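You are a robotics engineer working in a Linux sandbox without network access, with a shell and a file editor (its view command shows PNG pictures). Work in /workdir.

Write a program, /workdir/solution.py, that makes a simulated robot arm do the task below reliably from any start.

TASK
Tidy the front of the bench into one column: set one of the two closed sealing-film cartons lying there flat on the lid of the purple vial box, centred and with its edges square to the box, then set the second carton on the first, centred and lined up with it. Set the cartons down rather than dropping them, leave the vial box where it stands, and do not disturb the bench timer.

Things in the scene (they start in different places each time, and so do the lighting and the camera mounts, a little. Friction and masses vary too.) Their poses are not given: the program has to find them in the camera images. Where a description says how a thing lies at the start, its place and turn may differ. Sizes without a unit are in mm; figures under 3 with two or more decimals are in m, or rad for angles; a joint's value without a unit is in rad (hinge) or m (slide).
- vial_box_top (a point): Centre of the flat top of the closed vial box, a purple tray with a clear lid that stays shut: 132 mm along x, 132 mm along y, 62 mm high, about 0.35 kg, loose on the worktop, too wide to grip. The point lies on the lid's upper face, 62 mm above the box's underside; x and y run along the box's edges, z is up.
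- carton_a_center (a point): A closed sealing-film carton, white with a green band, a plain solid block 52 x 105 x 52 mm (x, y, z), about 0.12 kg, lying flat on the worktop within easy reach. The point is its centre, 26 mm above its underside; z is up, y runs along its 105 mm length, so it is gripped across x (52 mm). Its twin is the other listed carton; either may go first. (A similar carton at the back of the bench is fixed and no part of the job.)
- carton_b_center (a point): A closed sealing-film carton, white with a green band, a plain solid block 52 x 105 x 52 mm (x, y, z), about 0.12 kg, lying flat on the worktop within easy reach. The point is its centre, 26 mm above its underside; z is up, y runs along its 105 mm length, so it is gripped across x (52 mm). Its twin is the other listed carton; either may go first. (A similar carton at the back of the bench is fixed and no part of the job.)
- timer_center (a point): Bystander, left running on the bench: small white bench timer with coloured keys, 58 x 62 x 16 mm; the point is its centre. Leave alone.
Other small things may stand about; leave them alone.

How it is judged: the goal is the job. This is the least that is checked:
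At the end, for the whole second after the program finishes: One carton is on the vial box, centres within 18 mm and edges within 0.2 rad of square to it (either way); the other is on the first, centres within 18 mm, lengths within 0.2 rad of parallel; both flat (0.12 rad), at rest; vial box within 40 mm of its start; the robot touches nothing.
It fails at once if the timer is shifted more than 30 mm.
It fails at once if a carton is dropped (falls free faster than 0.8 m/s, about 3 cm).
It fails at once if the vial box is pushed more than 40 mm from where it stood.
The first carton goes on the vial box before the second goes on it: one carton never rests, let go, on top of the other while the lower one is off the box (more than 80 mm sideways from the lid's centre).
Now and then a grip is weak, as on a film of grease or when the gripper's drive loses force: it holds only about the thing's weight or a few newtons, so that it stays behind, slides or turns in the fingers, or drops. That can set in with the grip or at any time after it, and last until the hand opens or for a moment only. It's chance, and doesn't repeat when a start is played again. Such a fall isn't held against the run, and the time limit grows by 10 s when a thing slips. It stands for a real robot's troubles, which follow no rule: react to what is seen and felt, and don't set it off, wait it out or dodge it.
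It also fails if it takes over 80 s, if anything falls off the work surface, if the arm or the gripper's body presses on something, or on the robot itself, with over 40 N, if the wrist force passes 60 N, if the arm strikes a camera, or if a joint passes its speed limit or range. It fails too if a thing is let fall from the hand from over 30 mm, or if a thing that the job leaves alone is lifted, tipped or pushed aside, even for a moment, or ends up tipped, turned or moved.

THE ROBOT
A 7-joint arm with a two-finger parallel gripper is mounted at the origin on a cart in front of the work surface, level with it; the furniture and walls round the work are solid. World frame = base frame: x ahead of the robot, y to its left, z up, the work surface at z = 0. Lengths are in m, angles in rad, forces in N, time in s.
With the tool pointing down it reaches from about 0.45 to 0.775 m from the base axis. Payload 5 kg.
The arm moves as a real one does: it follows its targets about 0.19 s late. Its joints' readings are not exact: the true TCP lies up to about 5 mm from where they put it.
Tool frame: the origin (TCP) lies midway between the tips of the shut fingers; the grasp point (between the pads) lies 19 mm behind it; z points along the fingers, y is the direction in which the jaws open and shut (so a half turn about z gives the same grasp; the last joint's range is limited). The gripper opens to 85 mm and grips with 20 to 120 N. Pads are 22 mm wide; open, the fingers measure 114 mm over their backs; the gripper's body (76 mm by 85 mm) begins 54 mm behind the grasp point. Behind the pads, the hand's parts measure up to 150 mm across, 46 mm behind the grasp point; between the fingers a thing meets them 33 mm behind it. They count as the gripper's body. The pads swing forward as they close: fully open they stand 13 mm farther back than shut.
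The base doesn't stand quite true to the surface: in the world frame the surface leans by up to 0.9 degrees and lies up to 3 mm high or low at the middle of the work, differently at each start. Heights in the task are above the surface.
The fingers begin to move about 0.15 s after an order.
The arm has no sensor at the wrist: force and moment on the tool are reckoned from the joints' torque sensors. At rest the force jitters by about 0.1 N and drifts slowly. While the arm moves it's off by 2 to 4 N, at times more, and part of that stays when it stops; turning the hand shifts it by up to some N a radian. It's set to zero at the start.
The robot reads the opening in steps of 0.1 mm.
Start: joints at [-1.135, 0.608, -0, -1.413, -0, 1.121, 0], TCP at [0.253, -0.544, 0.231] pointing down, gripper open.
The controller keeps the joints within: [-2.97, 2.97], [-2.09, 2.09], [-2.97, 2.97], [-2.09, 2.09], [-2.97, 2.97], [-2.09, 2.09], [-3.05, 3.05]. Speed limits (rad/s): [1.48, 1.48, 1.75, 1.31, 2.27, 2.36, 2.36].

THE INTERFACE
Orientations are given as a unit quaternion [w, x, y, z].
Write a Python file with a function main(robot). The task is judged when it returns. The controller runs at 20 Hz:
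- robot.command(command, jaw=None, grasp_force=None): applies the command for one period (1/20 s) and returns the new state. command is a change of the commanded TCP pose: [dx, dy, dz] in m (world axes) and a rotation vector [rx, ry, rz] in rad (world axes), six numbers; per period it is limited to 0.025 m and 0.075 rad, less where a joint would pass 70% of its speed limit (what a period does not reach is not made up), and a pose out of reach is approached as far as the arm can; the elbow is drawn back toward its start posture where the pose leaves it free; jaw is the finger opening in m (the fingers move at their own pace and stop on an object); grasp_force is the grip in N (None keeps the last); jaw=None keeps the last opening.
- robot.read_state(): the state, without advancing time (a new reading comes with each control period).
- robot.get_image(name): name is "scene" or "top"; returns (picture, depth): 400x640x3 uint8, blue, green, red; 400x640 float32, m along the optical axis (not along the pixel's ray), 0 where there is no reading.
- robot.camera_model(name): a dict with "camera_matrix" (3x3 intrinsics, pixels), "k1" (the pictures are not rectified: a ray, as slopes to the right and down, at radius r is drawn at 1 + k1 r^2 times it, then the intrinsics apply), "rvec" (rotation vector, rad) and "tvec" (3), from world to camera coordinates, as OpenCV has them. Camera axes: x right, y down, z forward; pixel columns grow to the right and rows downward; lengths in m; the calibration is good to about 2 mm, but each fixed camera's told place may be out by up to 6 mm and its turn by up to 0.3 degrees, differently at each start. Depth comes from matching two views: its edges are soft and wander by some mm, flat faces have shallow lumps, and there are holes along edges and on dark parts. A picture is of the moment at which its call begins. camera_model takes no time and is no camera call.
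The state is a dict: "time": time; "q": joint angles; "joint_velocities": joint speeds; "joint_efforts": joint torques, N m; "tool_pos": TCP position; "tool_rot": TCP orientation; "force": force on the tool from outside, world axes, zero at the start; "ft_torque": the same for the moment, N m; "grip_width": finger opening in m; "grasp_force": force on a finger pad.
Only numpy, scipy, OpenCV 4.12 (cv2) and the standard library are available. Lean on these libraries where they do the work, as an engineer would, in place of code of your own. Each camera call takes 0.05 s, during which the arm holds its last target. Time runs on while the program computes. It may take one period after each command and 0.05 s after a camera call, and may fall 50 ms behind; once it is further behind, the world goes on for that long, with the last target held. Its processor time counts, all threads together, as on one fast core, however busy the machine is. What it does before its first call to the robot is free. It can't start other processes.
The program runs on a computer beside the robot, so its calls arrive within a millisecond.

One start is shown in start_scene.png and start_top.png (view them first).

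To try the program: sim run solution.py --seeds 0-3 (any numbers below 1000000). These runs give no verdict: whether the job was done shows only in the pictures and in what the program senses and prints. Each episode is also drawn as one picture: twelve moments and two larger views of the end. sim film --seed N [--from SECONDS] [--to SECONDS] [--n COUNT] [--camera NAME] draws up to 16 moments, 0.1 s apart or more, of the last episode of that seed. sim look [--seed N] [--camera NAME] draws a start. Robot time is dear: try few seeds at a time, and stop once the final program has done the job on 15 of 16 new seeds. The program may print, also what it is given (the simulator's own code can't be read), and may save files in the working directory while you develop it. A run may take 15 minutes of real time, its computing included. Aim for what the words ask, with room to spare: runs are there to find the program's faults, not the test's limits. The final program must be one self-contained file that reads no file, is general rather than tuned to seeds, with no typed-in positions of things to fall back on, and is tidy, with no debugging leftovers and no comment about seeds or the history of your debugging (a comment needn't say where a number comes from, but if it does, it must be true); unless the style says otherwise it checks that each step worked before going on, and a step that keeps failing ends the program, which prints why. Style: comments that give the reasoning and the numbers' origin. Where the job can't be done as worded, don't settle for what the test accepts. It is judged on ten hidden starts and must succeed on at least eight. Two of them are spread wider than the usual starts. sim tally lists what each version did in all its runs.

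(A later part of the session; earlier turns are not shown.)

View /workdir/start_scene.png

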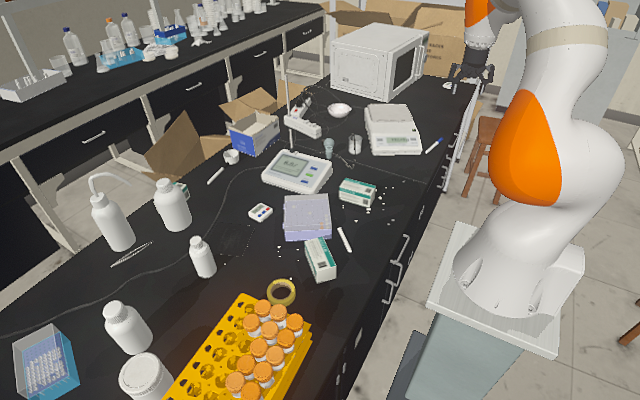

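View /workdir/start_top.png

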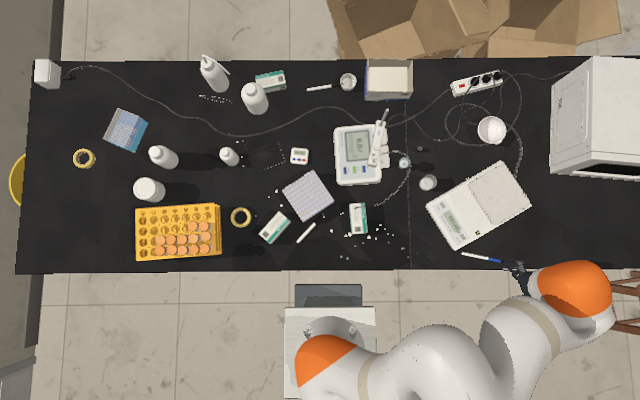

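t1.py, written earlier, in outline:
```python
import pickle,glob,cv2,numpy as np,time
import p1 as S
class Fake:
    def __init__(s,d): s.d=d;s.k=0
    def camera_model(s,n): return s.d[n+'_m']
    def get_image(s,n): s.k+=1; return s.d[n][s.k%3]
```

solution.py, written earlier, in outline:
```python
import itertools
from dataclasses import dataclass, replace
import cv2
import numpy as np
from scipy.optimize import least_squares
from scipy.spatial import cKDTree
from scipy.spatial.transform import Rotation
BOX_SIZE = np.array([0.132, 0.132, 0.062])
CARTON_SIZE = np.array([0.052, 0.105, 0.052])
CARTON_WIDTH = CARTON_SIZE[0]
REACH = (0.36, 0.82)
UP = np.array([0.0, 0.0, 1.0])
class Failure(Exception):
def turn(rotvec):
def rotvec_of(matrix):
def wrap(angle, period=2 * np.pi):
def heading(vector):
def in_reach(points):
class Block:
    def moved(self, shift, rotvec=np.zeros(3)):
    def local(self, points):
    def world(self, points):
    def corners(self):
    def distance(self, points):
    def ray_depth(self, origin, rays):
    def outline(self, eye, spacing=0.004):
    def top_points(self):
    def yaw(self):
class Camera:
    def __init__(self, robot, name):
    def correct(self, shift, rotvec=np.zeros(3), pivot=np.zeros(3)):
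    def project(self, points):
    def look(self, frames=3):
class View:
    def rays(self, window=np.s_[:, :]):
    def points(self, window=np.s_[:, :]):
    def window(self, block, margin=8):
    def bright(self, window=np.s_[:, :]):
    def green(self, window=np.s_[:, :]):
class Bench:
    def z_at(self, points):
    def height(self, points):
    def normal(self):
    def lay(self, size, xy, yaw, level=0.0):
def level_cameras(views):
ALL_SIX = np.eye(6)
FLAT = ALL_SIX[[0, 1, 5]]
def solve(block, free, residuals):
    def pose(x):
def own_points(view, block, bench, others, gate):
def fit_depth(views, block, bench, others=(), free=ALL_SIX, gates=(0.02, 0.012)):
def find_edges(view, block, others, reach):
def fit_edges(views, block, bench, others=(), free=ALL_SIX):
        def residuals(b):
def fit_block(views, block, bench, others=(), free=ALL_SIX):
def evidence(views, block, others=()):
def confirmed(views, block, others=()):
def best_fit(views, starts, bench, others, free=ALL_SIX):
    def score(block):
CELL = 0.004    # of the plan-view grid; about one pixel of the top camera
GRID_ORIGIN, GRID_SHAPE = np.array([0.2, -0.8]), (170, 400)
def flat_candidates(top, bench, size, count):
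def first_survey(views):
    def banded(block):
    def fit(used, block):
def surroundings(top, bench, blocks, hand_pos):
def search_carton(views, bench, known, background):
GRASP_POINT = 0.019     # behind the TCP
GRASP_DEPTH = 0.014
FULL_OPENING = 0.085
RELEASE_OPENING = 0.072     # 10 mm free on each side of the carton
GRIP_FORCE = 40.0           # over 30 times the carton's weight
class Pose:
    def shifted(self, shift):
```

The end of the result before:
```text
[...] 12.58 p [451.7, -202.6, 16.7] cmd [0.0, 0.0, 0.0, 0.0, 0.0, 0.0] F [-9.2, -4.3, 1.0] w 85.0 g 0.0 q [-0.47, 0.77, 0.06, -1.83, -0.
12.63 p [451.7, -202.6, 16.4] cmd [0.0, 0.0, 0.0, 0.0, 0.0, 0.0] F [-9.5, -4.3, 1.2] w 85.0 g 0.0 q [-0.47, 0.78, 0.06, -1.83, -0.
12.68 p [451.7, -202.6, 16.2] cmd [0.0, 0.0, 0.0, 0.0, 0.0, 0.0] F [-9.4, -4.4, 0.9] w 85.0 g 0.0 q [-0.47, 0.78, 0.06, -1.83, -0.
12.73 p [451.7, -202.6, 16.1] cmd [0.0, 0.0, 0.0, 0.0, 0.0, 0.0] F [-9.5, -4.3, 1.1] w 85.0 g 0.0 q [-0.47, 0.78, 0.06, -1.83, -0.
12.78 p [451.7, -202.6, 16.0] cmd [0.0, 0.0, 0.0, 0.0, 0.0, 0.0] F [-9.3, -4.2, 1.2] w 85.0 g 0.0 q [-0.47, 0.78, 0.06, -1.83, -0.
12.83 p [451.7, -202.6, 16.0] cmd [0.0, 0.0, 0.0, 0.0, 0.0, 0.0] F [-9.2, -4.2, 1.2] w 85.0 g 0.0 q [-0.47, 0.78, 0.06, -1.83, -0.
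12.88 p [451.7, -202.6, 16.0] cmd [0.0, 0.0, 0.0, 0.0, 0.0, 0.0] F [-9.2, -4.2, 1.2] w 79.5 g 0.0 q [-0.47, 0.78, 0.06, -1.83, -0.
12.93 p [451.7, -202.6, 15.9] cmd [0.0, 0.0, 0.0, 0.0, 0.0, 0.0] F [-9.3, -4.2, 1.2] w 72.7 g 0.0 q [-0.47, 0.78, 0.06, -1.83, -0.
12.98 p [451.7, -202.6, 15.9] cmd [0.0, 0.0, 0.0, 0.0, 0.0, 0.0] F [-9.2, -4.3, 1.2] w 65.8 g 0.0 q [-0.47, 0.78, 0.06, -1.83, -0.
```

```bash
cd /workdir; cat data/l0.55652.txt | awk '($1>18.9 && $1<20.8)||($1>26.8&&$1<27.8)' | cut -c1-120
cat > vr.py <<'E'
import pickle,sys,cv2,numpy as np
import solution as S
from t1 import draw
class R:
    def __init__(s,m): s.m=m
    def camera_model(s,n): return s.m[n]
def load(f):
    d=pickle.load(open(f,'rb'));import copy
    cams={n:S.Camera(R(d['m']),n) for n in d['m']};V=[]
    for im in d['imgs']:
        c=copy.copy(cams[im['name']]);c.pos=im['pos'];c.rot=im['rot'];V.append(S.View(c,im['pic'].astype(np.float32),im['depth']))
    return d,V
if __name__=='__main__':
  L=[]
  for f in sys.argv[1:]:
    d,V=load(f);seen=set()
    for n,k,p,r,s in d['marks']:
        if n<=2: continue
        key=(n,round(p[2],3))
        if key in seen: continue
        seen.add(key);b=S.Block(p,r,s)
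        if k==2 and p[2]<0.05: continue
        for i in range(n-k,n):
            u,v=V[i].camera.project(p[None])[0].astype(int);v=np.clip(v,40,360)
            im=draw(V[i],[b],np.s_[v-40:v+40,u-40:u+40],4);cv2.putText(im,'%.1f'%d['imgs'][i]['t'],(3,15),0,.5,(0,255,255));L.append(im)
  L=L[:24]
  while len(L)%6: L.append(L[0]*0)
  cv2.imwrite('m.png',np.vstack([np.hstack(L[i:i+6]) for i in range(0,len(L),6)]))
E
python3 vr.py data/r0.55652.pkl
```

View /workdir/m.png

```text
18.93 p [498.4, 271.2, 89.7] cmd [0.0, 0.0, -0.6, 0.0, 0.0, 0.0] F [-6.1, -15.9, -0.2] w 51.5 g 41.8 q [0.39, 0.74, 0.15
18.98 p [498.4, 271.2, 89.1] cmd [0.0, 0.0, -0.6, 0.0, 0.0, 0.0] F [-6.2, -15.9, -0.4] w 51.5 g 41.8 q [0.39, 0.74, 0.15
19.03 p [498.4, 271.2, 88.5] cmd [0.0, 0.0, -0.6, 0.0, 0.0, 0.0] F [-6.1, -15.9, -0.4] w 51.5 g 41.8 q [0.39, 0.75, 0.15
19.08 p [498.4, 271.3, 88.0] cmd [0.0, 0.0, -0.6, 0.0, 0.0, 0.0] F [-5.9, -15.9, -0.2] w 51.5 g 41.8 q [0.39, 0.75, 0.14
19.13 p [498.4, 271.2, 87.4] cmd [0.0, 0.0, -0.6, 0.0, 0.0, 0.0] F [-5.8, -15.5, -0.3] w 51.5 g 41.8 q [0.39, 0.75, 0.14
19.18 p [498.4, 271.3, 86.8] cmd [0.0, 0.0, -0.6, 0.0, 0.0, 0.0] F [-6.4, -15.3, -0.5] w 51.5 g 41.8 q [0.39, 0.75, 0.14
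19.23 p [498.4, 271.2, 86.2] cmd [0.0, 0.0, -0.6, 0.0, 0.0, 0.0] F [-6.2, -14.8, -0.3] w 51.5 g 41.8 q [0.4, 0.75, 0.14,
19.28 p [498.4, 271.2, 85.6] cmd [0.0, 0.0, -0.6, 0.0, 0.0, 0.0] F [-6.3, -15.0, -0.6] w 51.5 g 41.8 q [0.4, 0.75, 0.13,
19.33 p [498.4, 271.2, 85.0] cmd [0.0, 0.0, -0.6, 0.0, 0.0, 0.0] F [-6.8, -15.1, -0.7] w 51.5 g 41.8 q [0.4, 0.75, 0.13,
19.38 p [498.4, 271.3, 84.4] cmd [0.0, 0.0, -0.6, 0.0, 0.0, 0.0] F [-6.9, -15.1, -1.0] w 51.5 g 41.8 q [0.4, 0.75, 0.13,
19.43 p [498.4, 271.2, 83.8] cmd [0.0, 0.0, -0.6, 0.0, 0.0, 0.0] F [-6.6, -15.0, -0.9] w 51.5 g 41.8 q [0.4, 0.75, 0.13,
19.48 p [498.4, 271.2, 83.2] cmd [0.0, 0.0, -0.6, 0.0, 0.0, 0.0] F [-6.5, -14.9, -0.7] w 51.5 g 41.8 q [0.4, 0.75, 0.13,
19.53 p [498.5, 271.3, 82.7] cmd [0.0, 0.0, -0.6, 0.0, 0.0, 0.0] F [-10.0, -14.2, 16.3] w 51.5 g 43.8 q [0.41, 0.75, 0.1
19.58 p [498.6, 271.4, 82.5] cmd [0.1, 0.1, 2.0, 0.0, 0.0, 0.0] F [-11.9, -17.0, 33.6] w 51.5 g 45.6 q [0.41, 0.75, 0.12
19.63 p [498.8, 271.5, 82.5] cmd [0.0, 0.0, 0.0, 0.0, 0.0, 0.0] F [-11.4, -16.7, 30.3] w 51.5 g 45.3 q [0.41, 0.75, 0.12
19.68 p [498.8, 271.5, 82.6] cmd [0.0, 0.0, 0.0, 0.0, 0.0, 0.0] F [-10.1, -16.0, 22.8] w 51.5 g 44.4 q [0.41, 0.75, 0.12
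19.73 p [498.8, 271.5, 82.6] cmd [0.0, 0.0, 0.0, 0.0, 0.0, 0.0] F [-8.9, -15.5, 17.7] w 51.5 g 43.8 q [0.41, 0.75, 0.12,
19.78 p [498.8, 271.5, 82.7] cmd [0.0, 0.0, 0.0, 0.0, 0.0, 0.0] F [-7.7, -14.9, 14.1] w 51.5 g 43.4 q [0.41, 0.75, 0.11,
19.83 p [498.8, 271.5, 82.7] cmd [0.0, 0.0, 0.0, 0.0, 0.0, 0.0] F [-7.2, -14.7, 11.9] w 51.5 g 43.2 q [0.41, 0.75, 0.11,
19.88 p [498.8, 271.5, 82.7] cmd [0.0, 0.0, 0.0, 0.0, 0.0, 0.0] F [-6.8, -14.5, 10.6] w 51.5 g 43.1 q [0.42, 0.75, 0.11,
19.93 p [498.8, 271.5, 82.7] cmd [0.0, 0.0, 0.0, 0.0, 0.0, 0.0] F [-6.6, -14.4, 9.7] w 51.5 g 43.0 q [0.42, 0.75, 0.11, 
19.98 p [498.8, 271.5, 82.7] cmd [0.0, 0.0, 0.0, 0.0, 0.0, 0.0] F [-6.4, -14.5, 9.3] w 51.5 g 42.9 q [0.42, 0.75, 0.11, 
20.03 p [498.8, 271.5, 82.7] cmd [0.0, 0.0, 0.0, 0.0, 0.0, 0.0] F [-6.1, -14.4, 8.9] w 51.5 g 42.9 q [0.42, 0.75, 0.1, -
20.08 p [498.6, 271.4, 82.6] cmd [0.0, 0.0, 0.0, 0.0, 0.0, 0.0] F [-6.2, -14.2, 0.7] w 57.3 g 0.0 q [0.42, 0.75, 0.1, -1
20.13 p [498.6, 271.3, 82.5] cmd [0.0, 0.0, 0.0, 0.0, 0.0, 0.0] F [-6.1, -14.1, 0.9] w 64.5 g 0.0 q [0.42, 0.75, 0.1, -1
20.18 p [498.5, 271.3, 82.5] cmd [0.0, 0.0, 0.0, 0.0, 0.0, 0.0] F [-5.9, -14.1, 1.0] w 71.1 g 0.0 q [0.42, 0.75, 0.1, -1
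20.23 p [498.5, 271.3, 82.5] cmd [0.0, 0.0, 0.0, 0.0, 0.0, 0.0] F [-5.9, -14.2, 0.8] w 72.0 g 0.0 q [0.42, 0.75, 0.1, -1
20.28 p [498.5, 271.3, 82.5] cmd [0.0, 0.0, 0.0, 0.0, 0.0, 0.0] F [-6.1, -14.2, 0.9] w 72.0 g 0.0 q [0.43, 0.75, 0.1, -1
20.33 p [498.5, 271.3, 82.5] cmd [0.0, 0.0, 0.0, 0.0, 0.0, 0.0] F [-6.0, -14.1, 0.9] w 72.0 g 0.0 q [0.43, 0.75, 0.09, -
20.38 p [498.5, 271.3, 82.5] cmd [0.0, -0.0, 1.5, 0.0, 0.0, 0.0] F [-5.9, -14.2, 0.8] w 72.0 g 0.0 q [0.43, 0.75, 0.09, 
20.43 p [498.5, 271.3, 82.7] cmd [0.0, -0.0, 4.3, 0.0, 0.0, 0.0] F [-5.6, -14.3, 0.0] w 72.0 g 0.0 q [0.43, 0.75, 0.09, 
20.48 p [498.5, 271.3, 83.6] cmd [0.0, -0.1, 6.5, 0.0, 0.0, 0.0] F [-5.2, -14.3, -1.2] w 72.0 g 0.0 q [0.43, 0.75, 0.09,
20.53 p [498.4, 271.2, 85.7] cmd [0.0, -0.1, 7.7, 0.0, 0.0, 0.0] F [-5.6, -14.7, -2.1] w 72.0 g 0.0 q [0.43, 0.75, 0.09,
20.58 p [498.4, 271.2, 89.4] cmd [0.0, -0.1, 7.7, 0.0, 0.0, 0.0] F [-5.9, -14.0, -2.4] w 72.0 g 0.0 q [0.43, 0.74, 0.09,
20.63 p [498.5, 271.2, 94.4] cmd [0.0, -0.1, 6.5, 0.0, 0.0, 0.0] F [-6.2, -14.7, -3.4] w 72.0 g 0.0 q [0.43, 0.73, 0.09,
20.68 p [498.6, 271.1, 100.2] cmd [0.0, -0.0, 4.3, 0.0, 0.0, 0.0] F [-6.4, -14.8, -2.4] w 72.0 g 0.0 q [0.43, 0.72, 0.09
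20.73 p [498.7, 271.1, 106.1] cmd [0.0, -0.0, 1.5, 0.0, 0.0, 0.0] F [-6.6, -14.2, -0.2] w 72.0 g 0.0 q [0.43, 0.71, 0.09
20.78 p [498.8, 271.1, 111.3] cmd [0.0, 0.0, 1.6, 0.0, 0.0, 0.0] F [-7.2, -14.2, -0.5] w 72.0 g 0.0 q [0.43, 0.7, 0.08, 
26.82 p [477.2, -79.4, 126.2] cmd [1.5, 11.8, -2.8, 0.2, -0.1, 58.7] F [-10.7, -11.0, -0.0] w 85.0 g 0.0 q [-0.25, 0.54,
26.88 p [479.7, -67.2, 123.2] cmd [1.2, 11.6, -2.8, 0.2, -0.1, 57.2] F [-10.4, -10.8, -0.3] w 85.0 g 0.0 q [-0.24, 0.54,
26.93 p [481.7, -55.1, 120.3] cmd [0.9, 11.3, -2.7, 0.2, -0.1, 55.5] F [-10.4, -10.3, -0.5] w 85.0 g 0.0 q [-0.22, 0.55,
26.98 p [483.5, -43.2, 117.5] cmd [0.6, 10.9, -2.6, 0.2, -0.1, 53.7] F [-10.0, -11.2, -0.1] w 85.0 g 0.0 q [-0.21, 0.56,
27.02 p [484.9, -31.5, 114.7] cmd [0.4, 10.6, -2.5, 0.2, -0.1, 51.7] F [-9.0, -11.4, -0.1] w 85.0 g 0.0 q [-0.2, 0.56, 0
27.07 p [486.1, -20.1, 112.0] cmd [0.2, 10.1, -2.4, 0.2, -0.1, 49.6] F [-9.2, -12.2, -0.2] w 85.0 g 0.0 q [-0.18, 0.57, 
27.12 p [486.9, -9.1, 109.4] cmd [-0.0, 9.7, -2.3, 0.2, -0.0, 47.4] F [-9.4, -12.8, -1.1] w 85.0 g 0.0 q [-0.17, 0.58, 0
27.18 p [487.5, 1.7, 106.8] cmd [-0.2, 9.2, -2.2, 0.2, -0.0, 45.0] F [-9.2, -12.1, -0.0] w 85.0 g 0.0 q [-0.15, 0.59, 0.
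27.23 p [487.8, 12.0, 104.4] cmd [-0.4, 8.7, -2.1, 0.2, -0.0, 42.4] F [-8.9, -12.9, -0.4] w 85.0 g 0.0 q [-0.14, 0.59, 0
27.27 p [487.9, 22.0, 102.1] cmd [-0.5, 8.2, -1.9, 0.2, -0.0, 39.8] F [-8.2, -13.7, -0.8] w 85.0 g 0.0 q [-0.13, 0.6, 0.
27.32 p [487.8, 31.4, 99.8] cmd [-0.6, 7.6, -1.8, 0.2, -0.0, 37.0] F [-8.0, -13.5, -0.7] w 85.0 g 0.0 q [-0.11, 0.6, 0.2
27.38 p [487.6, 40.4, 97.7] cmd [-0.6, 7.0, -1.7, 0.2, -0.0, 34.2] F [-7.5, -14.5, 0.2] w 85.0 g 0.0 q [-0.1, 0.61, 0.23
27.43 p [487.2, 48.7, 95.8] cmd [-0.1, -19.6, 4.1, 0.0, 0.0, 0.0] F [-7.7, -12.0, -0.1] w 85.0 g 0.0 q [-0.09, 0.61, 0.2
27.48 p [486.6, 53.6, 94.6] cmd [-0.0, -13.5, 2.8, 0.0, 0.0, 0.0] F [-8.9, -9.1, -0.5] w 85.0 g 0.0 q [-0.08, 0.62, 0.24
27.52 p [486.2, 52.4, 94.8] cmd [0.0, 0.0, 0.0, 0.0, 0.0, 0.0] F [-8.3, -11.1, -0.4] w 85.0 g 0.0 q [-0.09, 0.62, 0.24, 
27.57 p [486.0, 48.1, 95.5] cmd [0.0, 0.0, 0.0, 0.0, 0.0, 0.0] F [-8.2, -12.9, 0.0] w 85.0 g 0.0 q [-0.1, 0.61, 0.24, -1
27.62 p [485.9, 44.1, 96.3] cmd [0.0, 0.0, 0.0, 0.0, 0.0, 0.0] F [-8.4, -13.6, -1.0] w 85.0 g 0.0 q [-0.1, 0.61, 0.24, -
27.68 p [485.8, 41.4, 96.8] cmd [0.0, 0.0, 0.0, 0.0, 0.0, 0.0] F [-8.0, -13.3, -1.0] w 85.0 g 0.0 q [-0.11, 0.61, 0.24, 
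27.73 p [485.7, 39.6, 97.2] cmd [0.0, 0.0, 0.0, 0.0, 0.0, 0.0] F [-8.2, -13.5, -0.9] w 85.0 g 0.0 q [-0.11, 0.61, 0.24, 
27.77 p [485.6, 38.5, 97.4] cmd [0.0, 0.0, 0.0, 0.0, 0.0, 0.0] F [-8.3, -13.5, -1.1] w 85.0 g 0.0 q [-0.11, 0.61, 0.23,
```

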